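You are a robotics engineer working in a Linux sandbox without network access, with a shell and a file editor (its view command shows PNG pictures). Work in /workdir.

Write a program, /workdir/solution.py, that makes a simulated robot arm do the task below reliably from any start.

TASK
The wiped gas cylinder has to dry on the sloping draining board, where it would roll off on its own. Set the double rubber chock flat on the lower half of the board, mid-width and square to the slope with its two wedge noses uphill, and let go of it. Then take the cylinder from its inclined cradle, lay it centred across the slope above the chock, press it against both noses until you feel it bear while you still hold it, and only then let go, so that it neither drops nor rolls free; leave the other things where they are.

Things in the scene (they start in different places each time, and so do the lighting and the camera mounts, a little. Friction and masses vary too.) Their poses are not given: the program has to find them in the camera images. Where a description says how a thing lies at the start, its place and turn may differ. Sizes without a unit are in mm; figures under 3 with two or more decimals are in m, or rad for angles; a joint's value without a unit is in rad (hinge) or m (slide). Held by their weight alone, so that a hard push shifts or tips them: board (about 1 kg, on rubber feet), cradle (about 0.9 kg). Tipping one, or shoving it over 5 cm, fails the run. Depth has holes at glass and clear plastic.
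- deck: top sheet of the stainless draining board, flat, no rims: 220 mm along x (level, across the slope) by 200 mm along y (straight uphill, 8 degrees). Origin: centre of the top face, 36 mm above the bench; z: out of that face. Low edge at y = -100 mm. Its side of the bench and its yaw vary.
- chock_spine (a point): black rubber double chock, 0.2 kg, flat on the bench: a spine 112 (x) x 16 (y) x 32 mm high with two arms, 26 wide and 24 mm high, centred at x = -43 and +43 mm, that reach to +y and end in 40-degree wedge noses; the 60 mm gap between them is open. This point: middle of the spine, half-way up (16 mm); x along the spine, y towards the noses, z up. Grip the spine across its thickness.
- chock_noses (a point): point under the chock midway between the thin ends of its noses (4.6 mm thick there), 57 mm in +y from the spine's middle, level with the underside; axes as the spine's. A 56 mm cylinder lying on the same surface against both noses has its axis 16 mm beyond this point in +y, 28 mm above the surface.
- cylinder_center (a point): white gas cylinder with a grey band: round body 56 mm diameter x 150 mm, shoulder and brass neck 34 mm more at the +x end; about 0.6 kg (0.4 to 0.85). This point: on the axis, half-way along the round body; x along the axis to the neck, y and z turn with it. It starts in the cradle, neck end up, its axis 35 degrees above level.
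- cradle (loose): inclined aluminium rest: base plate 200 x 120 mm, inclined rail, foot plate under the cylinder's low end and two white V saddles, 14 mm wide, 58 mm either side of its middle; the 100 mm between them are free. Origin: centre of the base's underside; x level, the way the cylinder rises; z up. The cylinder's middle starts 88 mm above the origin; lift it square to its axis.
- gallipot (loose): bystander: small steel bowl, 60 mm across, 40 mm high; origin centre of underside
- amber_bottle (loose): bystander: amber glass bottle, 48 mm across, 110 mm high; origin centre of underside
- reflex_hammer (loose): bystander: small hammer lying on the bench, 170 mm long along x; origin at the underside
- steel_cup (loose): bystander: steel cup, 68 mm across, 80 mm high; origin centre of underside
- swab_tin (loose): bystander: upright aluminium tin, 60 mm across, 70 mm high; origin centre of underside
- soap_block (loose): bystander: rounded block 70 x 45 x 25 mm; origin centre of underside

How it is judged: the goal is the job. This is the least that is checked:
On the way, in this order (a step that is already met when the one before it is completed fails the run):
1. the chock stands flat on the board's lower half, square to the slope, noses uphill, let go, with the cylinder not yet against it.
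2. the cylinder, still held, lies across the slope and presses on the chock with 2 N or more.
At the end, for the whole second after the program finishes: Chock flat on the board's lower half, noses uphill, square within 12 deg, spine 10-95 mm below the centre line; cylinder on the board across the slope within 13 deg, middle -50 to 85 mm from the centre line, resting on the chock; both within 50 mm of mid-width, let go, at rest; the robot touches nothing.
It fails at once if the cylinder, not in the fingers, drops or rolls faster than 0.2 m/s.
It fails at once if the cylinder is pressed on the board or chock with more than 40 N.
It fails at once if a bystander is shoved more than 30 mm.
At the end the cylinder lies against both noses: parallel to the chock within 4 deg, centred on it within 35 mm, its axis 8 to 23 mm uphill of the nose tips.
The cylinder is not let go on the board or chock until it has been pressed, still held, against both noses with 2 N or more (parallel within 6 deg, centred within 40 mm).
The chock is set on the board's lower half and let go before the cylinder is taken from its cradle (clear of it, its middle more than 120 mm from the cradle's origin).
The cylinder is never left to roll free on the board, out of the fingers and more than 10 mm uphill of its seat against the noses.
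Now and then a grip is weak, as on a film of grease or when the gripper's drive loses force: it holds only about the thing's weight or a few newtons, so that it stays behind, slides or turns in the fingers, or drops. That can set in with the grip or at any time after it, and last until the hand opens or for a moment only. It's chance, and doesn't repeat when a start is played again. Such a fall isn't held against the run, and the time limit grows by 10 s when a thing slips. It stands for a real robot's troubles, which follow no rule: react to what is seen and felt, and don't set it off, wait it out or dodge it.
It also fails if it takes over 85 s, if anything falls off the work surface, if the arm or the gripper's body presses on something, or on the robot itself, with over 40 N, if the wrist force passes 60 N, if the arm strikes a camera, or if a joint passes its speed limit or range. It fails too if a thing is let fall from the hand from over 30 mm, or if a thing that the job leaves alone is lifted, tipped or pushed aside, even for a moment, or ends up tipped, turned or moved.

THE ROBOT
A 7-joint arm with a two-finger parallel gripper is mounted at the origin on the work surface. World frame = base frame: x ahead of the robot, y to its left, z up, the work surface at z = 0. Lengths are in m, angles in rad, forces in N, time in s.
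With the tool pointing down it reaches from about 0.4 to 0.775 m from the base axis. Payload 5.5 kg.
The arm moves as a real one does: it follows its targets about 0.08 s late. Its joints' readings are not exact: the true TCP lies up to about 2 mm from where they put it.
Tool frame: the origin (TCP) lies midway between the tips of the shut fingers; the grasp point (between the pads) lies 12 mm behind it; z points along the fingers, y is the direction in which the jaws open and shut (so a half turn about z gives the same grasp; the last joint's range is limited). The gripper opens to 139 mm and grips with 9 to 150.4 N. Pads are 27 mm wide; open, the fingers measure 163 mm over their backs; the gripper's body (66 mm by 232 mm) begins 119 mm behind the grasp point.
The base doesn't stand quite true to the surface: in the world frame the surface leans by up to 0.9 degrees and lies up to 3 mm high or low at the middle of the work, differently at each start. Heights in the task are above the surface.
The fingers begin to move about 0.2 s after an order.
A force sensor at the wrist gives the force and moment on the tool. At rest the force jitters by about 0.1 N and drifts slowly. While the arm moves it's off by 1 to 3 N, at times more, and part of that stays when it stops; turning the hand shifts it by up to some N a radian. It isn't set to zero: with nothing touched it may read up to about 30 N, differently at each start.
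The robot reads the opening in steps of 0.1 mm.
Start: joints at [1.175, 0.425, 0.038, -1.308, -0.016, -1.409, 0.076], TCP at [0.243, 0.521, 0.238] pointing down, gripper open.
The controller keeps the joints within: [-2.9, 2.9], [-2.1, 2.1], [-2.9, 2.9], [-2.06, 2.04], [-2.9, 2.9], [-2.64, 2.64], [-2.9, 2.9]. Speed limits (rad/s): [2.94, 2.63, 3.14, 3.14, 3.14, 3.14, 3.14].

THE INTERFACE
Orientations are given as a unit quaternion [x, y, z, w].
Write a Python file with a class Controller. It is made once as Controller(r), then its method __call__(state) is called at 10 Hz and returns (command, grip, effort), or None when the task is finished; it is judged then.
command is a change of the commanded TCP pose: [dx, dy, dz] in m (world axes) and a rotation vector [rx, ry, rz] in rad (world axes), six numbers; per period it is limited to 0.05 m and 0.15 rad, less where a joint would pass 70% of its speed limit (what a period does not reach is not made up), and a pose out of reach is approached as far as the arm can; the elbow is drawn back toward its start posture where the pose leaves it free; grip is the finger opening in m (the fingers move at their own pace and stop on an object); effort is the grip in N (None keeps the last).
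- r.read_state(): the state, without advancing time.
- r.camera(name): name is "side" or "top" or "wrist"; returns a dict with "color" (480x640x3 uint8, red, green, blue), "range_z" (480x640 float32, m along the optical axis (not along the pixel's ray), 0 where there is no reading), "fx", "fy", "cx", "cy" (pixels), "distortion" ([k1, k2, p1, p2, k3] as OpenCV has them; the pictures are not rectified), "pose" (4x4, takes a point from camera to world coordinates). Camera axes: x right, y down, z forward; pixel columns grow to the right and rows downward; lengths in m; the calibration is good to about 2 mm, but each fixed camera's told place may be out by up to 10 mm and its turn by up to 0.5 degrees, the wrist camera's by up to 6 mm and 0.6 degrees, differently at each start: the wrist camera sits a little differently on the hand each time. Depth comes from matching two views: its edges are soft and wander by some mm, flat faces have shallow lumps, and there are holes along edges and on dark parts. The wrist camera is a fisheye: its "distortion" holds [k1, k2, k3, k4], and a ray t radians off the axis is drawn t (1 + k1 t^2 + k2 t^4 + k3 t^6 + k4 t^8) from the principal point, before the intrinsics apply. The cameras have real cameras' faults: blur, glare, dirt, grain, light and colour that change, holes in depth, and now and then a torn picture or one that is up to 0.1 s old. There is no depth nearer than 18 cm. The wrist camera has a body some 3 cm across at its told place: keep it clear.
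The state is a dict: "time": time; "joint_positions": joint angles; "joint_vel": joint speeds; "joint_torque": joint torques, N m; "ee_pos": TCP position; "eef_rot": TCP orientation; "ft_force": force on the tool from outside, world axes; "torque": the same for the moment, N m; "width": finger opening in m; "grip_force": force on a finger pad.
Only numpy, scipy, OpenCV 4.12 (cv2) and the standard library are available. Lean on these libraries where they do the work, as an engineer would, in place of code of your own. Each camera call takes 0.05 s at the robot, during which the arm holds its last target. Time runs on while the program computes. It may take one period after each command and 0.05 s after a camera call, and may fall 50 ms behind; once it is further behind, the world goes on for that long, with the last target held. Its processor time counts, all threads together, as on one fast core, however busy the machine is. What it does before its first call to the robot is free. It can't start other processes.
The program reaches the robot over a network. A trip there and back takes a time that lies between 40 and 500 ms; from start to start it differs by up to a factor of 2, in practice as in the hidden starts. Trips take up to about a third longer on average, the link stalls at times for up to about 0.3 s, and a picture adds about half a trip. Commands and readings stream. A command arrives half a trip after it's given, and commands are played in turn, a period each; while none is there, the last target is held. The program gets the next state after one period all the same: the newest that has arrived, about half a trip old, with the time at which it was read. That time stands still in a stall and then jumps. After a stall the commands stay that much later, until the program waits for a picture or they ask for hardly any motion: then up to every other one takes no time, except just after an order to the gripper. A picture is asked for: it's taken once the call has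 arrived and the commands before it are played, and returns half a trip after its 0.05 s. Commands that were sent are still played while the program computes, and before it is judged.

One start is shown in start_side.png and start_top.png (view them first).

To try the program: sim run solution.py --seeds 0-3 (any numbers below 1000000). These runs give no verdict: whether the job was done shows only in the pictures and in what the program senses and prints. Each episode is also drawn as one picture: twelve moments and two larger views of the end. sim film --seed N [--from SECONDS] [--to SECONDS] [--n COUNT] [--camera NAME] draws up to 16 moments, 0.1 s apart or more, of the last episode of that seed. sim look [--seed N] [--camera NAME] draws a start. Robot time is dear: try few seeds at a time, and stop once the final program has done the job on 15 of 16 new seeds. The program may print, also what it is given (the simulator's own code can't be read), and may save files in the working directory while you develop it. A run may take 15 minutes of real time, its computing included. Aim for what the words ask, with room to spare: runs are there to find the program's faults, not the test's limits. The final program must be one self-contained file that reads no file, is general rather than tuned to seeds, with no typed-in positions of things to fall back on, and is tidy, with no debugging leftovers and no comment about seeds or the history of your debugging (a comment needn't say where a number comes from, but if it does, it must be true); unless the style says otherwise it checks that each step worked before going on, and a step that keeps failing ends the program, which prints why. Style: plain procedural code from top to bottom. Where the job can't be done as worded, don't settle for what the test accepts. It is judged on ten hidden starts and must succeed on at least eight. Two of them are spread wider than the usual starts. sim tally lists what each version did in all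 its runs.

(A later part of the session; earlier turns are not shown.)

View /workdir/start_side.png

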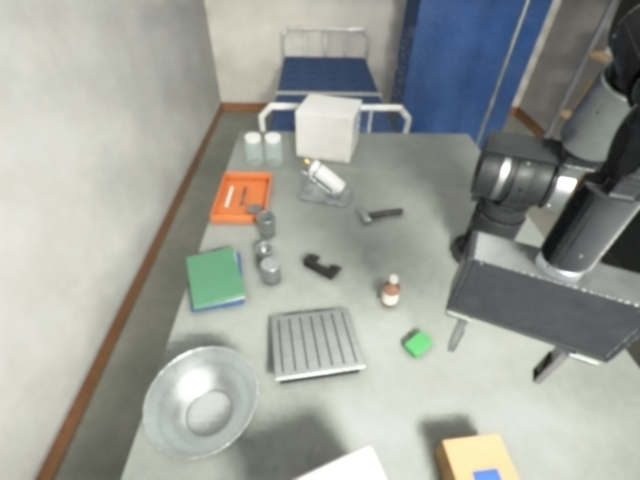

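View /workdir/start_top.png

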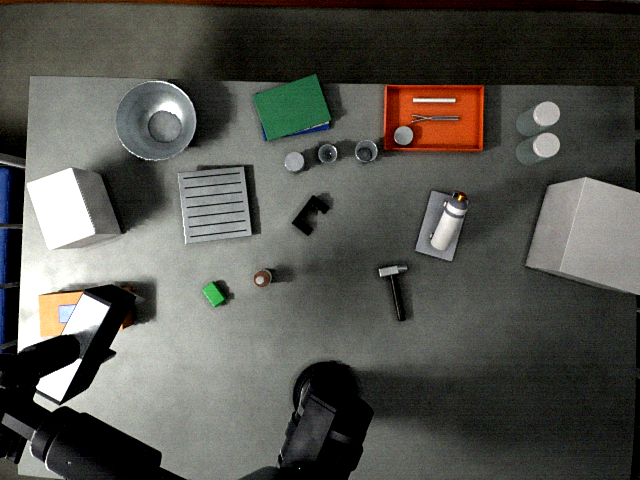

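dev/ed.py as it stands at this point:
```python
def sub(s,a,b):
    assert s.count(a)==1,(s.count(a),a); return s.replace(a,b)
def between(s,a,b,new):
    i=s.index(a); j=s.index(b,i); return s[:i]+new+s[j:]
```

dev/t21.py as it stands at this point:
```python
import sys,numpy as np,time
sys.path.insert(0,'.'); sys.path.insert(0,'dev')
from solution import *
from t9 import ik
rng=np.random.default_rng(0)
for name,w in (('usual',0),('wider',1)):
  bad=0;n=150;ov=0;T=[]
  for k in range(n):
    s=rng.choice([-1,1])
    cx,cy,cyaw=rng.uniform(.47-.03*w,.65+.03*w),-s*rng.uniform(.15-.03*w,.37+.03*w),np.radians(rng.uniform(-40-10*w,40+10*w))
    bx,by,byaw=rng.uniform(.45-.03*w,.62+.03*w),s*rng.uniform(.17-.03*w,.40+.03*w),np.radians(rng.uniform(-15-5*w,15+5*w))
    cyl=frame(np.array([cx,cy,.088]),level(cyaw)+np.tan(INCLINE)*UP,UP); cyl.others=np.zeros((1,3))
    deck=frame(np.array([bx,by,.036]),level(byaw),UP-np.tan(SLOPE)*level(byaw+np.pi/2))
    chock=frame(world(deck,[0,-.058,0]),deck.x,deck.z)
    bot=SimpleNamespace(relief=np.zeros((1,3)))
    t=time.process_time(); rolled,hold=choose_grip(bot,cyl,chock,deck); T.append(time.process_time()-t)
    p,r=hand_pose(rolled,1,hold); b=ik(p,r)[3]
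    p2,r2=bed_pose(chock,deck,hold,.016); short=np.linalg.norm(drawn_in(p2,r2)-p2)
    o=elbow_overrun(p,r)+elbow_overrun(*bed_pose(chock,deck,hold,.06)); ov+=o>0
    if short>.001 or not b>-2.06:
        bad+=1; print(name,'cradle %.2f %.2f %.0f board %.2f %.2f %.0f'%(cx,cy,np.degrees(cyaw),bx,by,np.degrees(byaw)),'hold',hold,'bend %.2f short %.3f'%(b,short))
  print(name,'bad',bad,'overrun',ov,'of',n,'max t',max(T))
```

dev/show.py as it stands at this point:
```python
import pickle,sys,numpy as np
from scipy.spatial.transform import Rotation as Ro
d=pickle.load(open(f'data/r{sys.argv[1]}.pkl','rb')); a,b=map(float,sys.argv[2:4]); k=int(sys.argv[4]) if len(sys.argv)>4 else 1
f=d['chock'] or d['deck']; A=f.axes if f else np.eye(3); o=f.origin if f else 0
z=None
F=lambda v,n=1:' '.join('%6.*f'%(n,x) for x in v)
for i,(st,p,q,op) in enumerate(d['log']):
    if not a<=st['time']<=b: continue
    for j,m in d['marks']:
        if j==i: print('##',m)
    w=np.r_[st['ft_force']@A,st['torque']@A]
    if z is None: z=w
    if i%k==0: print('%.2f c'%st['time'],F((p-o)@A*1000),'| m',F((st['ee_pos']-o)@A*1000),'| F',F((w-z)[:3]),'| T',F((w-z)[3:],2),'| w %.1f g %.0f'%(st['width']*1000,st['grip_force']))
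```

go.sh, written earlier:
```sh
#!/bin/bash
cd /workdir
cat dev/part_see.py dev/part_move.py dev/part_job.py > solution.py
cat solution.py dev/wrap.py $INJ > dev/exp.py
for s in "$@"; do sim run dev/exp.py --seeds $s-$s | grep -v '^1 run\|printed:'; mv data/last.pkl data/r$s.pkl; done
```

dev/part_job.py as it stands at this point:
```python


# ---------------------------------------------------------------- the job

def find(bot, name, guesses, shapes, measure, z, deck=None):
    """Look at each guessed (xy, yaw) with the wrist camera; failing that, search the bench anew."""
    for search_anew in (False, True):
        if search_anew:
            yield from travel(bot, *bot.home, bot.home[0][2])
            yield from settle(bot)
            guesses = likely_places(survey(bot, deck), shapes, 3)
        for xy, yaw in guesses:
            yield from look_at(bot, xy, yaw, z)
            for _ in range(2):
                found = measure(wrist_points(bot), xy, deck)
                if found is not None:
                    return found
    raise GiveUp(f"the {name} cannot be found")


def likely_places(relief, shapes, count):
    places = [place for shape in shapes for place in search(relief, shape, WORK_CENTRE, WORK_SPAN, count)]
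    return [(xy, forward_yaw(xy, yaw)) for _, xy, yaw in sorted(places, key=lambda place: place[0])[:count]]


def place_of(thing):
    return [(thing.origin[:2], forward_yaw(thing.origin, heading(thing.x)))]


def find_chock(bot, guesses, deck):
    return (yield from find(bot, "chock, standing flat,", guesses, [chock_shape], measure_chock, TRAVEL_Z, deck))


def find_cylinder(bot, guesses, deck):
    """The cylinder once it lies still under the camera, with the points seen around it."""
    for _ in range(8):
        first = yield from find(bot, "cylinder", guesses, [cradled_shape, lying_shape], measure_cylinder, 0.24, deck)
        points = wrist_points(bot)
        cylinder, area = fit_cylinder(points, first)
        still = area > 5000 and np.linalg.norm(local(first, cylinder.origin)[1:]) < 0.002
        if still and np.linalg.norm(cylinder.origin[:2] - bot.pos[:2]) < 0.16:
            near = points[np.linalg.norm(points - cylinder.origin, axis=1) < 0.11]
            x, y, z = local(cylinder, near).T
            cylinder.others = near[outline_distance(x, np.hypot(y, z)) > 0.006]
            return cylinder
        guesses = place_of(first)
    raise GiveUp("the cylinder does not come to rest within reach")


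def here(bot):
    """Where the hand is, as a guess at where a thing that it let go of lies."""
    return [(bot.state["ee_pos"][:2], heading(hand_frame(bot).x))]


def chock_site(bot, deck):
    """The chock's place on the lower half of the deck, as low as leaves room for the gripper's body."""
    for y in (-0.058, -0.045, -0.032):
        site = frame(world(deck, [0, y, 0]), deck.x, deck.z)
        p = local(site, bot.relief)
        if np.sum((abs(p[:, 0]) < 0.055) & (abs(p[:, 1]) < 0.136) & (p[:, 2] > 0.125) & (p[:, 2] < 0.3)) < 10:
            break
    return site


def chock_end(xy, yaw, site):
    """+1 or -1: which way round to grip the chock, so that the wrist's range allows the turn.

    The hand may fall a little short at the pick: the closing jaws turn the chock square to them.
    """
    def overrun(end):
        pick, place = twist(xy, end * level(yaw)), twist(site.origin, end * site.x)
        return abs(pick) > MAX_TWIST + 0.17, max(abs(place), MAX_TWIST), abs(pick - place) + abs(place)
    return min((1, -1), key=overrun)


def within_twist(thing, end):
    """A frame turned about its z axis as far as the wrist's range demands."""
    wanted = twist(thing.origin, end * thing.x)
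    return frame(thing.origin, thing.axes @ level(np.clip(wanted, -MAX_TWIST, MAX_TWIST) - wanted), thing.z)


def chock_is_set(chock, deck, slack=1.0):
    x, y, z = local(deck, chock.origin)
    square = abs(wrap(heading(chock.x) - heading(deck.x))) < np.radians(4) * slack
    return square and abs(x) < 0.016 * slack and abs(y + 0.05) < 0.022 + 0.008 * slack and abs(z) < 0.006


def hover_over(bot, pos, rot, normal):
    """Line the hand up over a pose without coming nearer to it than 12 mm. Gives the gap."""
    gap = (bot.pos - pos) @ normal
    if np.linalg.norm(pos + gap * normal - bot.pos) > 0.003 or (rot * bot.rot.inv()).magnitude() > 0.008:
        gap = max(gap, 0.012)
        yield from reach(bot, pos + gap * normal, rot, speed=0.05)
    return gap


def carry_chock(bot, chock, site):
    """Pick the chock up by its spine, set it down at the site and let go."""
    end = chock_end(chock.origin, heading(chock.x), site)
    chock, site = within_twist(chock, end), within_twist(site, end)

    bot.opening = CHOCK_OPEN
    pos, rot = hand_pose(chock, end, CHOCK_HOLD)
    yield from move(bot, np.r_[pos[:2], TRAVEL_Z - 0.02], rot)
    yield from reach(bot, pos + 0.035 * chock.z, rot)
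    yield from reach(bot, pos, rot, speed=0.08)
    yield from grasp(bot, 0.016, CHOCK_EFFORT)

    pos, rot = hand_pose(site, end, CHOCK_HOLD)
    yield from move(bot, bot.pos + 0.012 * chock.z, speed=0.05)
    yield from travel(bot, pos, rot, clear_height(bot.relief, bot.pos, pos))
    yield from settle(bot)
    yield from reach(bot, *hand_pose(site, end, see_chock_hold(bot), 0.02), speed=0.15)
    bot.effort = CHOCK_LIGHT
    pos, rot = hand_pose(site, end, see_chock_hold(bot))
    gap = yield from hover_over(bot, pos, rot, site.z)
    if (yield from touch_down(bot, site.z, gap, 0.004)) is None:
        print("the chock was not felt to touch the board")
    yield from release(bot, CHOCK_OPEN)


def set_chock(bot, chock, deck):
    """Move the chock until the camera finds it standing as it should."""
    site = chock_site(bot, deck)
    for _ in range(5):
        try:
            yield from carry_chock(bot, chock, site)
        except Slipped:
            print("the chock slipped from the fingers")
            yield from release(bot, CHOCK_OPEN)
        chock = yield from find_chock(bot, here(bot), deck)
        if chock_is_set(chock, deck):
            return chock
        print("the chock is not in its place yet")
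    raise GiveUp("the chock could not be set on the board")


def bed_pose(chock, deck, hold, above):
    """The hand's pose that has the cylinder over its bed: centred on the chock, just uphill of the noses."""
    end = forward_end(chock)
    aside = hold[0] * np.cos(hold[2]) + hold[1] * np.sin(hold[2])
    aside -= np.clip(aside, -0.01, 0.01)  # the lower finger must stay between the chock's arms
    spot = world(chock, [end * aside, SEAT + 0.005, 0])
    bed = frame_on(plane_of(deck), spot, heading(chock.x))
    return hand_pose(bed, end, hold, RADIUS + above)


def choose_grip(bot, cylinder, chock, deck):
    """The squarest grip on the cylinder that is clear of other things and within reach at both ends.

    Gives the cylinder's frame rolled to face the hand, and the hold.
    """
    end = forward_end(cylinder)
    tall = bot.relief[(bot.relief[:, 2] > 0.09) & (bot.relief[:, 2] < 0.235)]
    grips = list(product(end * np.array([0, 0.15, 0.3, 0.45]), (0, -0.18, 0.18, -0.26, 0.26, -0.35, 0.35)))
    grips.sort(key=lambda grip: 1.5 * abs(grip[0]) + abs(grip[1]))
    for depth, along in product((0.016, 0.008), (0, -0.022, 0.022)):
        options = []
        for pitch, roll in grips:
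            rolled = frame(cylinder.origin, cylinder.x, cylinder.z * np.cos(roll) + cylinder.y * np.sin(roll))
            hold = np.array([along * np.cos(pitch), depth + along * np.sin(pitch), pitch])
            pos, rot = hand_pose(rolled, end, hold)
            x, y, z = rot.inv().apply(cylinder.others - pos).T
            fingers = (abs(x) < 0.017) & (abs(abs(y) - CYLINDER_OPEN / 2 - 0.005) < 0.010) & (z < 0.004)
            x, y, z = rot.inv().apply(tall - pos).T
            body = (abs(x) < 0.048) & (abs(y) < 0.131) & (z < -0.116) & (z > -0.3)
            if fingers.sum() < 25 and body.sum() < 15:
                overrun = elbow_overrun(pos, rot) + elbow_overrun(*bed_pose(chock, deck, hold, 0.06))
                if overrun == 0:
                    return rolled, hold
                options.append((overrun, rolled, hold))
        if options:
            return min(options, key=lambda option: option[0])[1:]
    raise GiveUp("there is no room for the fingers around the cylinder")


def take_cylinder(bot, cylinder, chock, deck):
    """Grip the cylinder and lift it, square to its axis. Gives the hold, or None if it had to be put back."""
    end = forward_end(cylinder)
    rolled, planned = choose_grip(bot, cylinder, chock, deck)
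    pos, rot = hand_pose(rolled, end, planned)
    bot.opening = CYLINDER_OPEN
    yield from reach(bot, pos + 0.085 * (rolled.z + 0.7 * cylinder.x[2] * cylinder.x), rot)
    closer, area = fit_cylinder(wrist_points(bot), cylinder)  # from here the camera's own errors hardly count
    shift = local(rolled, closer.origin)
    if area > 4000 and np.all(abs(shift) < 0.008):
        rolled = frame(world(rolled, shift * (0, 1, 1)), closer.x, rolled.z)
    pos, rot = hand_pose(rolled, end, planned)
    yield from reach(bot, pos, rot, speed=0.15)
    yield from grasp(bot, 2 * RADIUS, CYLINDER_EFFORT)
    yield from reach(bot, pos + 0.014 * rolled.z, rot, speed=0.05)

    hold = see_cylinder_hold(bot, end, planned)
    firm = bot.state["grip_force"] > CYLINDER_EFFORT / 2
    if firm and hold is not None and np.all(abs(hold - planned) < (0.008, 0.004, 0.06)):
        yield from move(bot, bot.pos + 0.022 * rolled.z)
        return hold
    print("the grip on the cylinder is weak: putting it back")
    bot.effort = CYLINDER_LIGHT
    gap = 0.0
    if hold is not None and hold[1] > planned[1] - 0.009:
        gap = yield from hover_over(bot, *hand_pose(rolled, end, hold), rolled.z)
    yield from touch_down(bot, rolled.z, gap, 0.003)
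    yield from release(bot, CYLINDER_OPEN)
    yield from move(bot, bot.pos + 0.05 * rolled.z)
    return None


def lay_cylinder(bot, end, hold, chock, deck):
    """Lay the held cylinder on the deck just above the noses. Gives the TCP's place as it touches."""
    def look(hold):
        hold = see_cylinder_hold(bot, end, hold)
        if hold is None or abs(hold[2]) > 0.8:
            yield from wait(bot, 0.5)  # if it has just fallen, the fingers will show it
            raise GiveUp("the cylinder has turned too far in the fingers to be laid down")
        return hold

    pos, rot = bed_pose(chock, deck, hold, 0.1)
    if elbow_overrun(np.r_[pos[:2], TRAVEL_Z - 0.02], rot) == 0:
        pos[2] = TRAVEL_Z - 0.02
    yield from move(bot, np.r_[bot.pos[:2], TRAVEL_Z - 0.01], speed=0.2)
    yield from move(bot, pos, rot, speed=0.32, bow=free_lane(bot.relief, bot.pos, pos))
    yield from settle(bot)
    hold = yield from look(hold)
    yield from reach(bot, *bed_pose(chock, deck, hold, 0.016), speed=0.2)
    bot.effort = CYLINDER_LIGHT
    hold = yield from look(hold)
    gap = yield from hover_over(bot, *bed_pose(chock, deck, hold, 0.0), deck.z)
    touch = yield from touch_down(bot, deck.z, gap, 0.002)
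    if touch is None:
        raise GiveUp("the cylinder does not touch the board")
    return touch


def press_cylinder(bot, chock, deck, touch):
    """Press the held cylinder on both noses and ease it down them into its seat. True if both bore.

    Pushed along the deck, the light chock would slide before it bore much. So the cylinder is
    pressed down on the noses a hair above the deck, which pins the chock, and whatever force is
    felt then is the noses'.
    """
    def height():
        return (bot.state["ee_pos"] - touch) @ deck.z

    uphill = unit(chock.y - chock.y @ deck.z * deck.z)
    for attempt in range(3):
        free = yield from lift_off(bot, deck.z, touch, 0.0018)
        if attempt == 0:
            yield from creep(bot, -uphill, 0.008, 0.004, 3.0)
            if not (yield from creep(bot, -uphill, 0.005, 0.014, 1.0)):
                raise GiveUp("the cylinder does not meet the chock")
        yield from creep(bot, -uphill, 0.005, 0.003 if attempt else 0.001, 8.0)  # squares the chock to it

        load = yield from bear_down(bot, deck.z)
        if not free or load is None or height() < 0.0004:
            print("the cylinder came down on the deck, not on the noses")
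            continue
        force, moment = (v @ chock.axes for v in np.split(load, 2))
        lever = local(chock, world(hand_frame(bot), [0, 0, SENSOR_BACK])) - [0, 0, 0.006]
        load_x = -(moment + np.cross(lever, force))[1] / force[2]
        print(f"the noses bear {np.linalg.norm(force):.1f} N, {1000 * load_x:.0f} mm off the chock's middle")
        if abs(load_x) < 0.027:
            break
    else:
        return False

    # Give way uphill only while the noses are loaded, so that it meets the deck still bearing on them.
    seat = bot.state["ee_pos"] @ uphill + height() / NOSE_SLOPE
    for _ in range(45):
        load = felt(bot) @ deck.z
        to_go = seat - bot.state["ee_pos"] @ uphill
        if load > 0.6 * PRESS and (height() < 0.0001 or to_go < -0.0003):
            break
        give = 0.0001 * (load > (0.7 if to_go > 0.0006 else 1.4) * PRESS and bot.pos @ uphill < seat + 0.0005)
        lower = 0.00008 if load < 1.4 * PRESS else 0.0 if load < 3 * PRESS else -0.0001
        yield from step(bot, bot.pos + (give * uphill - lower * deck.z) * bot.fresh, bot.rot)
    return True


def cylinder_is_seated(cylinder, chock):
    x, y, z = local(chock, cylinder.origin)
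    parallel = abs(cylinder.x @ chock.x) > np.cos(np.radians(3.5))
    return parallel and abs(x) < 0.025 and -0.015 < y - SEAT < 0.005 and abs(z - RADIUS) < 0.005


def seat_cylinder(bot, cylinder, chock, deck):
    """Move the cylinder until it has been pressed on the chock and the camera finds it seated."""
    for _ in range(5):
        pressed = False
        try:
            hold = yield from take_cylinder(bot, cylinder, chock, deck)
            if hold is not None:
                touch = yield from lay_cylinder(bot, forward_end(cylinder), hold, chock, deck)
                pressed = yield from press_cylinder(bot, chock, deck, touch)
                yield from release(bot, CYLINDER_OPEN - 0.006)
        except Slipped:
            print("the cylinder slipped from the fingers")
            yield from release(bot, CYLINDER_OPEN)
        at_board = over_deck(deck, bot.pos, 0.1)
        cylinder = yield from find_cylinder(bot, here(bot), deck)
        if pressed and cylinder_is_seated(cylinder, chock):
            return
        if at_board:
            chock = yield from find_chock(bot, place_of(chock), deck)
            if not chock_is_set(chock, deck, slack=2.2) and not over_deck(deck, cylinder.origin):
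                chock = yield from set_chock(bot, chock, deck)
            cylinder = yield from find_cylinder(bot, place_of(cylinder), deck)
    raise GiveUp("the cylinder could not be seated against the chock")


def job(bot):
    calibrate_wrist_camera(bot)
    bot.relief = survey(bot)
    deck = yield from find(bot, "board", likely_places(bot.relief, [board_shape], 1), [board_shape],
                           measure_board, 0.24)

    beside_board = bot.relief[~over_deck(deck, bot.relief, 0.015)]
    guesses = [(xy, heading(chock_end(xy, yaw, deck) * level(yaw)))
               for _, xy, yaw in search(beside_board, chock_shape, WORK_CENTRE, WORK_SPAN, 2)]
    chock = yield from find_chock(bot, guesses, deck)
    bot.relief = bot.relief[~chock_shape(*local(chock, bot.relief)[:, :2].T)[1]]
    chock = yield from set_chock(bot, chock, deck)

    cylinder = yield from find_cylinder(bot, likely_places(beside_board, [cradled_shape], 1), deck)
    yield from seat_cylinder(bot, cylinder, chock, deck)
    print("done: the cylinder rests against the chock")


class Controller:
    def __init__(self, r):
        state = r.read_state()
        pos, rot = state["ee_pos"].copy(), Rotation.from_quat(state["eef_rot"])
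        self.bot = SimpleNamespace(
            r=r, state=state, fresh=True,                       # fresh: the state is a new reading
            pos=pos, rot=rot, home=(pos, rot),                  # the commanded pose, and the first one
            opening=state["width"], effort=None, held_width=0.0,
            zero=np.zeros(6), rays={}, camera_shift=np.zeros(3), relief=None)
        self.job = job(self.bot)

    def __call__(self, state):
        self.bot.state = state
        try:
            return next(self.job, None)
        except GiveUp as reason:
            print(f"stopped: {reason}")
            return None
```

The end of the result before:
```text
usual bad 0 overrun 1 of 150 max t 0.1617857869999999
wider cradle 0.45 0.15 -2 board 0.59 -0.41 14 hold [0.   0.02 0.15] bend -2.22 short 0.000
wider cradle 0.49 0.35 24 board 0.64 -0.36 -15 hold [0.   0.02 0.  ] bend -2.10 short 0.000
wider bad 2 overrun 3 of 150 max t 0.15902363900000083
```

```bash
cd /workdir && python3 - <<'E'
import sys; sys.path.insert(0,'dev')
from ed import *
s=open('dev/part_job.py').read()
s=sub(s,"elbow_overrun(*bed_pose(chock, deck, hold, 0.06))","elbow_overrun(*bed_pose(chock, deck, hold, 0.025))")
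open('dev/part_job.py','w').write(s)
E
dev/go.sh; sed -i 's/hold,.06/hold,.025/; s/n=150/n=400/' dev/t21.py; python3 dev/t21.py
```

```text
usual cradle 0.49 0.24 13 board 0.59 -0.37 -3 hold [0.   0.02 0.15] bend -2.12 short 0.000
usual cradle 0.49 0.16 -4 board 0.62 -0.32 3 hold [0.   0.02 0.15] bend -2.09 short 0.000
usual bad 2 overrun 3 of 400 max t 0.17005302499999964
wider cradle 0.44 -0.15 -35 board 0.65 0.33 6 hold [0.   0.02 0.15] bend -2.28 short 0.000
wider cradle 0.45 0.14 -2 board 0.60 -0.33 6 hold [0.   0.02 0.3 ] bend -2.08 short 0.000
wider cradle 0.45 -0.13 -16 board 0.55 0.38 18 hold [0.   0.02 0.3 ] bend -2.07 short 0.000
wider cradle 0.47 -0.17 -18 board 0.61 0.40 10 hold [0.   0.02 0.15] bend -2.09 short 0.000
wider cradle 0.45 -0.15 -42 board 0.63 0.41 -11 hold [0.   0.02 0.15] bend -2.19 short 0.000
wider cradle 0.45 0.15 20 board 0.62 -0.34 9 hold [0.   0.02 0.15] bend -2.16 short 0.000
wider bad 6 overrun 8 of 400 max t 0.1662971259999999
```

```bash
cd /workdir && sim run solution.py --seeds 116-119
```

```text
seed 116: ran (48.94 s, 2.07 s of it while the program computed)
  peaks (forces smoothed over 0.04 s; joint_speed as a share of its limit): {'wrist_N': 14.38, 'joint_speed': 0.4}
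  printed:
    the noses bear 9.2 N, -10 mm off the chock's middle
    done: the cylinder rests against the chock
seed 117: ran (47.06 s, 2.05 s of it while the program computed)
  peaks (forces smoothed over 0.04 s; joint_speed as a share of its limit): {'wrist_N': 17.3, 'joint_speed': 0.59}
  printed:
    the noses bear 7.2 N, 7 mm off the chock's middle
    done: the cylinder rests against the chock
seed 118: ran (54.02 s, 2.12 s of it while the program computed)
  peaks (forces smoothed over 0.04 s; joint_speed as a share of its limit): {'wrist_N': 15.03, 'joint_speed': 0.49}
  printed:
    the noses bear 6.3 N, -6 mm off the chock's middle
    done: the cylinder rests against the chock
seed 119: ran (41.62 s, 1.61 s of it while the program computed)
  peaks (forces smoothed over 0.04 s; joint_speed as a share of its limit): {'wrist_N': 15.23, 'joint_speed': 0.36}
  printed:
    stopped: the cylinder does not meet the chock
seed 116 drawn, picture: /workdir/pics/film_63_116.png
seed 117 drawn, picture: /workdir/pics/film_63_117.png
seed 118 drawn, picture: /workdir/pics/film_63_118.png
seed 119 drawn, picture: /workdir/pics/film_63_119.png
4 run
```

View /workdir/pics/film_63_119.png

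```bash
cd /workdir && dev/go.sh 119; python3 dev/show.py 119 32 50
```

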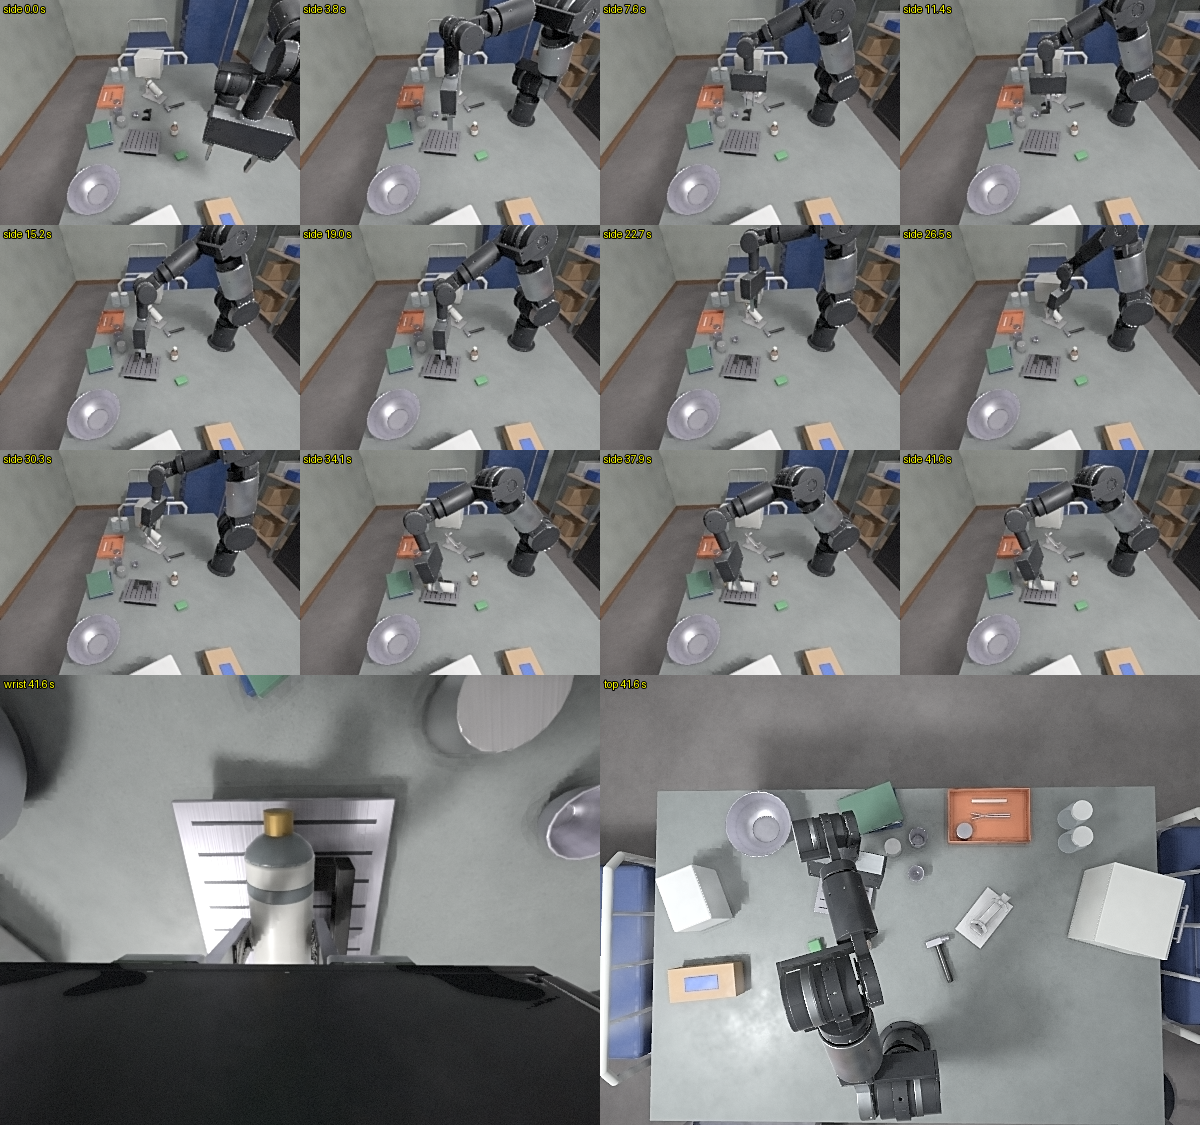

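```text
seed 119: ran (50.53 s, 2.23 s of it while the program computed)
  peaks (forces smoothed over 0.04 s; joint_speed as a share of its limit): {'wrist_N': 12.31, 'joint_speed': 0.35}
    3.6  . measure_board [0.594 0.211 0.041] yaw -10.2
    6.1  . measure_chock [ 0.533 -0.051  0.002] yaw -100.3
    21.1  . measure_chock [0.584 0.154 0.032] yaw -10.9 ON DECK [ 0.001 -0.058 -0.   ] -0.7
    23.4  . measure_cylinder [ 0.48  -0.304  0.088] yaw -38.7
    23.7  . choose_grip roll -0.00 hold [0.    0.016 0.3  ]
    28.0  . see_cylinder_hold [0.001 0.016 0.302]
    29.3  . free_lane -0.031
    32.2  . see_cylinder_hold [0.    0.015 0.3  ]
    33.7  . see_cylinder_hold [0.001 0.015 0.303]
    41.1 the noses bear 6.3 N, 15 mm off the chock's middle
    48.4  . measure_cylinder [0.595 0.219 0.07 ] yaw -11.0 VS CHOCK [-0.002  0.07   0.028] -0.1
    49.1 done: the cylinder rests against the chock
    49.1  . q4 -1.94..-0.84 q7 1.74 max felt 16.5
seed 119 drawn, picture: /workdir/pics/film_64_119.png
## 32.2  . see_cylinder_hold [0.    0.015 0.3  ]
32.08 c   -5.5   82.9  143.2 | m   -5.5   83.6  147.5 | F    0.0    0.0    0.0 | T   0.00   0.00   0.00 | w 55.2 g 90
32.41 c   -5.5   82.5  132.4 | m   -5.3   83.3  147.6 | F   -0.1   -0.1   -0.1 | T  -0.00  -0.01  -0.00 | w 55.2 g 90
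32.51 c   -5.4   81.8  116.8 | m   -5.1   83.2  146.7 | F   -0.7    0.1    1.6 | T  -0.04   0.10   0.01 | w 55.2 g 90
32.61 c   -5.3   81.0   98.3 | m   -4.2   83.4  140.1 | F    0.9    0.8    1.5 | T   0.03   0.04  -0.02 | w 55.2 g 90
32.71 c   -5.2   80.2   78.8 | m   -4.4   82.9  126.2 | F    0.6   -0.7    1.3 | T   0.01   0.03  -0.01 | w 55.2 g 90
32.81 c   -5.1   79.4   60.3 | m   -4.8   81.9  108.2 | F   -0.3   -0.3    0.3 | T   0.00   0.01  -0.00 | w 55.2 g 90
32.91 c   -5.0   78.7   44.7 | m   -4.9   81.0   88.8 | F    0.3    0.6   -0.4 | T   0.00  -0.01  -0.01 | w 55.2 g 90
33.01 c   -5.0   78.2   33.9 | m   -5.0   80.1   69.6 | F   -0.2    0.6    1.1 | T   0.00  -0.03  -0.00 | w 55.2 g 90
33.11 c   -4.9   78.1   29.9 | m   -5.2   79.2   52.3 | F    1.4   -0.1   -0.7 | T  -0.00  -0.05  -0.00 | w 55.2 g 90
## > settle
33.21 c   -4.9   78.1   29.9 | m   -5.4   78.6   38.8 | F    1.0    0.1   -0.5 | T  -0.01  -0.07   0.01 | w 55.2 g 90
33.31 c   -4.9   78.1   29.9 | m   -5.6   78.2   31.3 | F   -0.8   -0.1   -1.4 | T  -0.03  -0.04   0.00 | w 55.2 g 90
33.35 c   -4.9   78.1   29.9 | m   -5.5   78.2   30.1 | F   -0.1    0.4   -2.3 | T  -0.01  -0.08   0.00 | w 55.2 g 90
## 33.7  . see_cylinder_hold [0.001 0.015 0.303]
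## > touch_down
## > tare
33.51 c   -4.9   78.1   29.9 | m   -5.2   78.2   29.8 | F   -0.2    0.0   -0.2 | T  -0.00  -0.01  -0.00 | w 55.2 g 90
33.84 c   -4.9   78.1   29.9 | m   -5.1   78.3   30.3 | F   -0.1    0.2   -0.1 | T   0.05   0.06  -0.03 | w 55.7 g 16
33.94 c   -4.9   78.1   29.9 | m   -4.9   78.4   30.4 | F    0.0    0.1   -0.3 | T  -0.00   0.00  -0.00 | w 55.7 g 16
## > creep
34.04 c   -4.9   78.1   29.0 | m   -4.7   78.5   30.4 | F   -0.1   -0.2    0.0 | T  -0.01   0.00  -0.00 | w 55.7 g 16
34.14 c   -4.9   78.1   28.1 | m   -4.7   78.5   30.5 | F   -0.0    0.1    0.1 | T   0.00   0.00  -0.01 | w 55.7 g 16
34.24 c   -4.9   78.1   27.2 | m   -4.5   78.6   30.4 | F    0.1    0.1    0.4 | T  -0.01   0.02  -0.01 | w 55.7 g 16
34.34 c   -4.9   78.1   26.3 | m   -4.0   79.0   30.2 | F    0.1   -0.4    0.3 | T  -0.00   0.01  -0.01 | w 55.7 g 16
34.44 c   -4.9   78.1   25.4 | m   -3.6   79.2   29.6 | F    0.4    0.1    0.3 | T   0.01  -0.01  -0.01 | w 55.7 g 16
34.54 c   -4.9   78.1   24.5 | m   -4.0   78.9   28.1 | F   -0.3    0.1    0.1 | T  -0.00   0.01   0.00 | w 55.7 g 16
34.64 c   -4.9   78.0   23.6 | m   -4.4   78.7   26.6 | F    0.3   -0.5   -0.1 | T  -0.01   0.01  -0.00 | w 55.7 g 16
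34.74 c   -4.9   78.0   22.7 | m   -4.6   78.6   25.5 | F    0.2   -0.0   -0.5 | T  -0.01   0.01   0.00 | w 55.7 g 16
34.84 c   -4.9   78.0   21.8 | m   -4.7   78.5   24.6 | F    0.3   -0.2   -0.1 | T  -0.00   0.01  -0.01 | w 55.7 g 16
34.94 c   -4.9   78.0   20.9 | m   -4.7   78.5   23.7 | F   -0.3   -0.3   -0.2 | T  -0.00  -0.00   0.00 | w 55.7 g 16
35.04 c   -4.9   78.0   20.0 | m   -4.7   78.5   22.8 | F   -0.3   -0.4    0.2 | T   0.00   0.00  -0.01 | w 55.7 g 16
35.14 c   -4.9   78.0   19.1 | m   -4.7   78.5   21.8 | F    0.2   -0.3    0.1 | T  -0.00  -0.00  -0.00 | w 55.7 g 16
35.24 c   -4.9   78.0   18.2 | m   -4.7   78.5   20.9 | F   -0.5   -0.2   -0.6 | T  -0.01  -0.00  -0.00 | w 55.7 g 16
35.34 c   -4.9   78.0   17.3 | m   -4.8   78.5   20.0 | F   -0.4    0.0   -0.1 | T  -0.00   0.00   0.00 | w 55.7 g 16
## > creep
35.44 c   -4.9   78.0   17.1 | m   -4.8   78.5   19.1 | F    0.0    0.0   -0.0 | T  -0.01   0.00  -0.01 | w 55.7 g 16
35.54 c   -4.9   78.0   16.9 | m   -4.8   78.5   18.2 | F   -0.3   -0.3   -0.1 | T   0.00  -0.00  -0.01 | w 55.7 g 16
35.64 c   -4.9   78.0   16.7 | m   -4.8   78.5   17.6 | F   -0.2   -0.1   -0.3 | T  -0.00   0.01   0.00 | w 55.7 g 16
35.74 c   -4.9   78.0   16.5 | m   -4.8   78.5   17.4 | F   -0.1   -0.3   -0.0 | T   0.00   0.00   0.00 | w 55.7 g 16
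35.84 c   -4.9   78.0   16.3 | m   -4.7   78.5   17.4 | F   -0.3   -0.0    0.1 | T   0.01  -0.00  -0.00 | w 55.7 g 16
35.94 c   -4.9   78.0   16.1 | m   -4.7   78.5   17.2 | F   -0.2   -0.2    0.0 | T   0.00   0.01  -0.00 | w 55.7 g 16
36.04 c   -4.9   78.0   15.9 | m   -4.7   78.5   16.9 | F   -0.2   -0.1   -0.1 | T  -0.00  -0.00   0.00 | w 55.7 g 16
36.14 c   -4.9   78.0   15.7 | m   -4.8   78.5   16.7 | F   -0.2   -0.1    0.2 | T   0.00  -0.00   0.00 | w 55.7 g 16
36.24 c   -4.9   78.0   15.5 | m   -4.8   78.5   16.5 | F   -0.2   -0.0   -0.1 | T   0.00  -0.01  -0.00 | w 55.7 g 16
36.34 c   -4.9   78.0   15.3 | m   -4.8   78.5   16.3 | F   -0.2   -0.3   -0.1 | T  -0.00  -0.01   0.00 | w 55.7 g 16
36.44 c   -4.9   78.0   15.1 | m   -4.8   78.5   16.1 | F   -0.1   -0.2   -0.0 | T  -0.01  -0.00  -0.00 | w 55.7 g 16
36.54 c   -4.9   78.0   14.9 | m   -4.8   78.5   15.9 | F   -0.1   -0.2   -0.1 | T  -0.01   0.00  -0.01 | w 55.7 g 16
36.63 c   -4.9   78.0   14.7 | m   -4.8   78.5   15.7 | F   -0.3   -0.2   -0.1 | T   0.00  -0.00  -0.00 | w 55.7 g 16
36.74 c   -4.9   78.0   14.5 | m   -4.8   78.5   15.5 | F   -0.1    0.0   -0.1 | T  -0.00  -0.00  -0.00 | w 55.7 g 16
36.83 c   -4.9   78.0   14.3 | m   -4.8   78.5   15.3 | F   -0.3   -0.2   -0.1 | T   0.01   0.00   0.00 | w 55.7 g 16
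36.94 c   -4.9   78.0   14.1 | m   -4.8   78.5   15.1 | F   -0.5    0.1   -0.4 | T  -0.01  -0.01  -0.00 | w 55.7 g 16
37.04 c   -4.9   78.0   13.9 | m   -4.8   78.5   14.9 | F   -0.3    0.1   -0.2 | T  -0.00  -0.00  -0.00 | w 55.7 g 16
37.14 c   -4.9   78.0   13.7 | m   -4.8   78.5   14.7 | F   -0.2    0.1   -0.3 | T  -0.01  -0.00  -0.00 | w 55.7 g 16
37.24 c   -4.9   78.0   13.5 | m   -4.8   78.5   14.5 | F    0.1    0.1   -0.3 | T  -0.01  -0.00  -0.00 | w 55.7 g 16
37.34 c   -4.9   78.0   13.3 | m   -4.8   78.5   14.3 | F   -0.1    0.2   -0.1 | T  -0.01   0.00  -0.00 | w 55.7 g 16
37.44 c   -4.9   78.0   13.1 | m   -4.8   78.5   14.1 | F   -0.4   -0.1   -0.0 | T  -0.01  -0.00  -0.00 | w 55.7 g 16
37.54 c   -4.9   78.0   12.9 | m   -4.8   78.5   13.9 | F    0.1   -0.1    0.1 | T   0.00   0.01  -0.00 | w 55.7 g 16
37.64 c   -4.9   78.0   12.7 | m   -4.8   78.5   13.7 | F   -0.3   -0.1    0.5 | T  -0.01   0.06   0.00 | w 55.7 g 16
37.74 c   -4.9   78.0   13.3 | m   -4.7   78.5   13.7 | F    0.3    0.3    4.2 | T   0.10   0.26  -0.03 | w 55.7 g 16
## > press_cylinder
## > lift_off
37.84 c   -4.9   78.0   15.5 | m   -4.7   78.5   13.6 | F   -0.2    0.0    7.0 | T   0.02   0.67  -0.01 | w 55.7 g 16
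37.94 c   -4.9   78.0   15.5 | m   -4.7   78.5   13.6 | F   -0.0    0.2    7.3 | T   0.05   0.62  -0.01 | w 55.7 g 16
38.04 c   -4.9   78.0   15.5 | m   -4.8   78.4   13.7 | F    0.5    0.1    1.2 | T   0.06   0.02  -0.02 | w 55.7 g 16
38.14 c   -4.9   78.0   15.5 | m   -5.5   78.2   14.1 | F    0.0   -0.3   -0.3 | T  -0.02   0.03   0.00 | w 55.7 g 16
38.24 c   -4.9   78.0   15.5 | m   -5.4   78.3   14.6 | F   -0.3   -0.2   -0.3 | T   0.00  -0.00  -0.00 | w 55.7 g 16
## > creep
38.34 c   -4.9   77.2   15.5 | m   -5.1   78.5   15.2 | F    0.1   -0.3   -0.3 | T   0.00  -0.00   0.00 | w 55.7 g 16
38.44 c   -4.9   76.4   15.5 | m   -5.0   78.6   15.6 | F   -0.3   -0.1   -0.3 | T   0.00  -0.01   0.00 | w 55.7 g 16
38.53 c   -4.9   75.6   15.5 | m   -4.9   78.6   15.8 | F   -0.3    0.1   -0.1 | T   0.00   0.01  -0.00 | w 55.7 g 16
38.64 c   -4.9   74.8   15.5 | m   -4.7   78.2   16.2 | F    0.4    0.2    0.1 | T   0.03  -0.01  -0.01 | w 55.7 g 16
38.74 c   -4.9   74.0   15.5 | m   -5.1   77.0   16.3 | F   -0.2   -0.0   -0.1 | T  -0.00   0.00  -0.01 | w 55.7 g 16
## > creep
38.84 c   -4.9   73.5   15.5 | m   -5.2   75.7   16.3 | F   -0.8   -0.0    0.1 | T  -0.02   0.02   0.01 | w 55.7 g 16
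38.94 c   -4.9   73.0   15.5 | m   -5.0   74.8   16.2 | F   -0.1   -0.1   -0.5 | T  -0.00  -0.01  -0.01 | w 55.7 g 16
39.04 c   -4.9   72.5   15.5 | m   -4.9   74.1   16.1 | F   -0.1   -0.3   -0.4 | T  -0.02  -0.00   0.00 | w 55.7 g 16
39.14 c   -4.9   72.0   15.5 | m   -4.8   73.7   16.1 | F   -0.6    0.3   -0.3 | T  -0.00  -0.00  -0.01 | w 55.7 g 16
39.24 c   -4.9   71.5   15.5 | m   -4.8   73.2   16.1 | F   -0.2   -0.2   -0.2 | T  -0.01  -0.00  -0.01 | w 55.7 g 16
39.34 c   -4.9   71.0   15.5 | m   -4.8   72.7   16.0 | F   -0.1    0.1   -0.6 | T   0.00   0.01  -0.00 | w 55.7 g 16
39.44 c   -4.9   70.5   15.5 | m   -4.8   72.2   16.0 | F   -0.3    0.2   -0.4 | T  -0.01   0.00  -0.01 | w 55.7 g 16
39.54 c   -4.9   70.0   15.5 | m   -4.8   71.7   16.0 | F   -0.2   -0.1   -0.5 | T  -0.01  -0.00  -0.00 | w 55.7 g 16
39.64 c   -4.9   69.5   15.5 | m   -4.8   71.3   16.0 | F    0.0    1.0    0.1 | T   0.25   0.02  -0.03 | w 55.7 g 16
39.74 c   -4.9   69.0   15.5 | m   -4.7   71.0   16.1 | F   -0.2    1.0    0.2 | T   0.28  -0.05  -0.05 | w 55.7 g 16
## > creep
39.84 c   -4.9   68.5   15.5 | m   -4.8   70.5   16.1 | F   -0.3    1.1    0.3 | T   0.34  -0.01  -0.10 | w 55.7 g 16
39.93 c   -4.9   68.0   15.5 | m   -4.8   70.0   16.1 | F    0.1    1.7    0.4 | T   0.36   0.03  -0.11 | w 55.7 g 16
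40.03 c   -4.9   67.5   15.5 | m   -4.8   69.4   16.1 | F   -0.2    1.7    0.6 | T   0.40   0.06  -0.12 | w 55.7 g 16
40.14 c   -4.9   67.5   15.4 | m   -4.8   68.8   16.1 | F   -0.3    1.7    0.5 | T   0.42   0.07  -0.13 | w 55.7 g 16
40.24 c   -4.9   67.5   15.3 | m   -4.8   68.3   16.1 | F   -0.2    1.5    0.4 | T   0.43   0.08  -0.14 | w 55.7 g 16
40.34 c   -4.9   67.5   15.2 | m   -4.7   67.9   16.0 | F   -0.2    1.7    0.7 | T   0.43   0.14  -0.14 | w 55.7 g 16
40.44 c   -4.9   67.5   15.1 | m   -4.7   67.9   16.0 | F   -0.6    1.8    1.5 | T   0.42   0.27  -0.16 | w 55.7 g 16
40.54 c   -4.9   67.5   15.0 | m   -4.7   68.0   16.0 | F   -0.7    1.4    2.2 | T   0.29   0.35  -0.12 | w 55.7 g 16
40.64 c   -4.9   67.5   15.0 | m   -4.7   67.9   16.0 | F   -1.1    1.7    3.1 | T   0.39   0.52  -0.15 | w 55.7 g 16
40.74 c   -4.9   67.5   14.9 | m   -4.7   68.0   16.0 | F   -1.4    1.8    3.6 | T   0.40   0.67  -0.16 | w 55.7 g 16
40.84 c   -4.9   67.5   14.9 | m   -4.7   68.0   16.0 | F   -1.9    1.9    4.4 | T   0.41   0.82  -0.17 | w 55.7 g 16
40.94 c   -4.9   67.5   14.9 | m   -4.7   68.0   16.0 | F   -2.3    2.1    5.1 | T   0.43   0.98  -0.17 | w 55.7 g 16
41.04 c   -4.9   67.5   14.9 | m   -4.7   68.0   16.0 | F   -2.5    2.1    5.7 | T   0.45   1.12  -0.19 | w 55.7 g 16
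## 41.1 the noses bear 6.3 N, 15 mm off the chock's middle
41.14 c   -4.9   67.6   14.8 | m   -4.7   68.0   15.9 | F   -3.0    2.3    6.3 | T   0.47   1.27  -0.20 | w 55.7 g 16
41.24 c   -4.9   67.7   14.7 | m   -4.7   68.0   15.9 | F   -3.4    2.3    6.5 | T   0.50   1.40  -0.22 | w 55.7 g 16
41.34 c   -4.9   67.8   14.6 | m   -4.7   68.0   15.9 | F   -3.8    2.3    6.7 | T   0.50   1.53  -0.23 | w 55.7 g 16
41.44 c   -4.9   67.9   14.5 | m   -4.7   68.0   15.9 | F   -3.3    2.1    9.6 | T   0.41   1.65  -0.22 | w 55.7 g 16
41.53 c   -4.9   68.0   14.5 | m   -4.7   68.0   15.8 | F   -2.0    2.6   14.9 | T   0.41   1.75  -0.24 | w 55.7 g 16
41.64 c   -4.9   68.1   14.5 | m   -4.7   68.0   15.7 | F   -1.8    2.4   16.1 | T   0.32   1.72  -0.23 | w 55.7 g 16
41.74 c   -4.9   68.2   14.5 | m   -4.7   68.0   15.7 | F   -1.4    2.1   16.0 | T   0.25   1.64  -0.21 | w 55.7 g 16
41.84 c   -4.9   68.3   14.5 | m   -4.7   68.0   15.7 | F   -1.0    1.9   16.0 | T   0.18   1.55  -0.20 | w 55.7 g 16
41.93 c   -4.9   68.4   14.5 | m   -4.7   68.1   15.7 | F   -1.6    1.3   16.0 | T   0.04   1.68  -0.12 | w 55.7 g 16
42.04 c   -4.9   68.5   14.5 | m   -4.7   68.2   15.6 | F   -1.3    2.0   14.6 | T   0.26   1.52  -0.18 | w 55.7 g 16
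42.14 c   -4.9   68.6   14.5 | m   -4.7   68.2   15.6 | F   -1.1    1.6   13.9 | T   0.20   1.43  -0.15 | w 55.7 g 16
42.24 c   -4.9   68.7   14.5 | m   -4.7   68.3   15.5 | F   -1.1    1.5   13.3 | T   0.18   1.33  -0.14 | w 55.7 g 16
42.34 c   -4.9   68.8   14.5 | m   -4.7   68.4   15.5 | F   -0.8    1.4   12.3 | T   0.18   1.20  -0.13 | w 55.7 g 16
42.44 c   -4.9   68.9   14.5 | m   -4.7   68.5   15.4 | F   -0.6    1.4   11.7 | T   0.15   1.11  -0.13 | w 55.7 g 16
42.54 c   -4.9   69.0   14.5 | m   -4.7   68.5   15.4 | F   -0.6    1.3   11.0 | T   0.13   1.03  -0.12 | w 55.7 g 16
42.64 c   -4.9   69.1   14.5 | m   -4.7   68.6   15.3 | F   -0.6    0.9   10.5 | T   0.06   1.01  -0.09 | w 55.7 g 16
42.74 c   -4.9   69.2   14.5 | m   -4.6   68.8   15.2 | F   -0.6    0.8    8.4 | T   0.10   0.83  -0.08 | w 55.7 g 16
42.84 c   -4.9   69.3   14.4 | m   -4.6   69.0   15.0 | F   -0.4    0.8    7.5 | T   0.09   0.70  -0.07 | w 55.7 g 16
42.94 c   -4.9   69.4   14.3 | m   -4.6   69.2   14.9 | F   -0.1    0.6    6.7 | T   0.09   0.60  -0.07 | w 55.7 g 16
43.03 c   -4.9   69.5   14.2 | m   -4.6   69.3   14.8 | F   -0.4    0.5    6.4 | T   0.08   0.63  -0.07 | w 55.7 g 16
43.14 c   -4.9   69.6   14.1 | m   -4.6   69.4   14.8 | F   -0.2    0.5    5.8 | T   0.05   0.59  -0.05 | w 55.7 g 16
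43.24 c   -4.9   69.6   14.1 | m   -4.6   69.6   14.7 | F    0.2    0.4    3.6 | T   0.04   0.18  -0.03 | w 55.7 g 16
43.34 c   -4.9   69.6   14.0 | m   -4.7   69.8   14.5 | F    0.5    0.3    2.0 | T   0.05   0.04  -0.02 | w 55.7 g 16
43.43 c   -4.9   69.6   13.9 | m   -4.8   69.9   14.4 | F    0.6    0.2    1.7 | T   0.06  -0.01  -0.02 | w 55.7 g 16
43.54 c   -4.9   69.6   13.8 | m   -4.8   69.9   14.4 | F    0.5    0.1    1.1 | T   0.04  -0.02  -0.01 | w 55.7 g 16
43.64 c   -4.9   69.6   13.7 | m   -4.8   69.9   14.4 | F    0.3    0.1    0.8 | T   0.04  -0.02  -0.01 | w 55.7 g 16
43.74 c   -4.9   69.6   13.7 | m   -4.8   70.0   14.4 | F   -0.1   -0.1    0.2 | T   0.00   0.09  -0.02 | w 55.7 g 16
43.84 c   -4.9   69.6   13.6 | m   -4.7   70.0   14.4 | F    0.1   -0.1   -0.1 | T   0.01   0.03  -0.01 | w 55.7 g 16
43.94 c   -4.9   69.6   13.5 | m   -4.7   70.0   14.3 | F    0.3    0.3    2.7 | T   0.08   0.15  -0.04 | w 55.7 g 16
44.04 c   -4.9   69.6   13.4 | m   -4.7   70.0   14.3 | F    0.5    0.4    3.3 | T   0.11   0.17  -0.04 | w 55.7 g 16
44.14 c   -4.9   69.6   13.3 | m   -4.7   70.0   14.3 | F   -0.1    0.1    3.6 | T   0.01   0.37  -0.03 | w 55.7 g 16
44.24 c   -4.9   69.6   13.3 | m   -4.6   70.1   14.2 | F   -0.7    0.6    3.3 | T   0.08   0.48  -0.06 | w 55.7 g 16
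44.34 c   -4.9   69.6   13.2 | m   -4.7   70.1   14.1 | F    0.1    0.7    7.4 | T   0.05   0.59  -0.07 | w 55.7 g 16
44.44 c   -4.9   69.6   13.1 | m   -4.7   70.1   14.1 | F   -0.6    0.5    8.4 | T  -0.05   0.87  -0.05 | w 55.7 g 16
44.54 c   -4.9   69.6   13.0 | m   -4.6   70.1   14.1 | F   -0.9    0.4    9.6 | T  -0.07   1.07  -0.06 | w 55.7 g 16
44.64 c   -4.9   69.7   13.0 | m   -4.6   70.2   14.0 | F   -1.2    1.1   10.5 | T   0.14   1.21  -0.13 | w 55.7 g 16
44.73 c   -4.9   69.8   13.0 | m   -4.6   70.3   13.9 | F   -1.5    1.4   11.8 | T   0.16   1.37  -0.14 | w 55.7 g 16
44.84 c   -4.9   69.9   13.0 | m   -4.6   70.3   13.9 | F   -1.2    1.2   12.6 | T   0.10   1.32  -0.12 | w 55.7 g 16
44.94 c   -4.9   70.0   13.0 | m   -4.6   70.3   13.9 | F   -0.6    0.7   12.9 | T  -0.01   1.21  -0.09 | w 55.7 g 16
45.04 c   -4.9   70.1   13.0 | m   -4.6   70.3   13.8 | F    0.3    0.8   13.1 | T  -0.02   1.05  -0.06 | w 55.7 g 16
45.14 c   -4.9   70.2   13.0 | m   -4.6   70.4   13.8 | F    0.4    0.9   12.7 | T   0.06   0.97  -0.05 | w 55.7 g 16
## > release
45.24 c   -4.9   70.2   13.0 | m   -4.7   70.4   13.8 | F    1.3    0.7   13.2 | T   0.01   0.80  -0.01 | w 55.7 g 16
45.34 c   -4.9   70.2   13.0 | m   -4.6   70.5   13.8 | F    0.7    0.6   12.7 | T  -0.02   0.88   0.01 | w 55.7 g 16
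45.44 c   -4.9   70.2   13.0 | m   -4.6   70.5   13.7 | F    0.7    0.1   13.7 | T  -0.17   0.99   0.05 | w 55.7 g 16
45.54 c   -4.9   70.2   13.0 | m   -4.6   70.5   13.7 | F   -0.6    0.6    5.3 | T   0.23   0.55  -0.08 | w 57.9 g 0
## > travel
45.64 c   -5.0   70.9   17.3 | m   -4.7   70.6   13.4 | F    0.2    0.7    5.8 | T   0.23   0.54  -0.08 | w 74.3 g 0
45.74 c   -5.0   72.6   28.9 | m   -4.7   70.6   13.3 | F   -0.0    0.7    6.1 | T   0.23   0.53  -0.08 | w 77.5 g 0
45.84 c   -5.1   75.1   46.1 | m   -4.9   70.8   14.2 | F    0.1    1.2    5.3 | T   0.21   0.47  -0.07 | w 77.9 g 0
45.94 c   -5.2   78.1   66.9 | m   -6.2   71.6   21.4 | F   -0.7    0.7    3.9 | T   0.19   0.49  -0.06 | w 77.9 g 0
46.04 c   -5.4   81.5   89.5 | m   -6.1   74.6   37.0 | F   -0.7   -0.6    5.7 | T   0.23   0.50  -0.07 | w 77.9 g 0
46.14 c   -5.5   84.8  112.2 | m   -5.5   78.3   57.8 | F   -1.3   -0.3    6.0 | T   0.23   0.51  -0.08 | w 77.9 g 0
46.24 c   -5.6   87.8  133.0 | m   -5.4   82.1   80.4 | F   -0.8    1.0    5.7 | T   0.23   0.52  -0.08 | w 77.9 g 0
46.34 c   -5.7   90.4  150.1 | m   -5.5   85.7  103.4 | F   -0.3    0.7    5.9 | T   0.23   0.54  -0.08 | w 77.9 g 0
46.44 c   -5.7   92.1  161.7 | m   -5.5   89.0  125.3 | F    0.2   -0.1    6.8 | T   0.23   0.56  -0.08 | w 77.9 g 0
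46.54 c   -5.8   92.7  166.0 | m   -5.5   91.8  144.3 | F   -1.2    0.9    6.5 | T   0.23   0.56  -0.08 | w 77.9 g 0
46.64 c   -8.6   92.9  167.3 | m   -5.5   94.0  158.5 | F    0.7    0.1    6.5 | T   0.24   0.58  -0.08 | w 77.9 g 0
46.74 c  -16.0   93.4  170.6 | m   -5.4   94.8  165.7 | F    0.3    0.2    8.1 | T   0.27   0.59  -0.08 | w 77.9 g 0
46.84 c  -26.5   93.9  175.3 | m   -7.0   93.3  165.9 | F   -0.3   -0.3    6.1 | T   0.22   0.47  -0.07 | w 77.9 g 0
46.94 c  -38.4   94.3  180.8 | m  -12.0   91.4  164.9 | F    1.4    0.3    5.4 | T   0.21   0.39  -0.07 | w 77.9 g 0
47.04 c  -50.3   94.5  186.2 | m  -21.1   91.4  169.4 | F    1.5    2.3    6.8 | T   0.30   0.57  -0.09 | w 77.9 g 0
47.14 c  -60.6   94.6  191.0 | m  -32.3   92.8  177.4 | F    1.2    1.3    6.7 | T   0.38   0.77  -0.12 | w 77.9 g 0
47.24 c  -67.8   94.5  194.4 | m  -44.6   94.2  185.3 | F    0.5    0.2    8.4 | T   0.45   0.96  -0.13 | w 77.9 g 0
47.34 c  -70.6   94.5  195.7 | m  -56.3   95.4  191.8 | F   -0.3    1.3    7.3 | T   0.49   1.13  -0.15 | w 77.9 g 0
## > settle
47.44 c  -70.6   94.5  195.7 | m  -65.8   96.5  196.6 | F   -0.8   -0.2    5.2 | T   0.53   1.27  -0.17 | w 77.9 g 0
47.54 c  -70.6   94.5  195.7 | m  -71.4   97.6  199.4 | F   -1.6    1.4    7.2 | T   0.59   1.41  -0.20 | w 77.9 g 0
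47.64 c  -70.6   94.5  195.7 | m  -71.7   97.1  198.8 | F   -0.4    1.5    8.0 | T   0.65   1.30  -0.17 | w 77.9 g 0
47.74 c  -70.6   94.5  195.7 | m  -70.8   94.6  196.0 | F    0.6    0.5    6.1 | T   0.54   1.22  -0.17 | w 77.9 g 0
47.83 c  -70.6   94.5  195.7 | m  -70.1   93.0  194.6 | F    0.4    0.8    6.1 | T   0.55   1.23  -0.17 | w 77.9 g 0
47.94 c  -70.6   94.5  195.7 | m  -69.6   92.7  195.0 | F    0.2    0.7    6.8 | T   0.54   1.23  -0.17 | w 77.9 g 0
48.04 c  -70.6   94.5  195.7 | m  -69.8   93.3  195.3 | F   -0.0    1.1    6.7 | T   0.57   1.25  -0.18 | w 77.9 g 0
48.14 c  -70.6   94.5  195.7 | m  -70.1   94.0  195.5 | F   -0.1    0.6    6.3 | T   0.57   1.25  -0.17 | w 77.9 g 0
## 48.4  . measure_cylinder [0.595 0.219 0.07 ] yaw -11.0 VS CHOCK [-0.002  0.07   0.028] -0.1
## 49.1 done: the cylinder rests against the chock
48.24 c  -70.6   94.5  195.7 | m  -70.3   94.5  195.7 | F    0.1    0.9    6.2 | T   0.56   1.24  -0.17 | w 77.9 g 0
```

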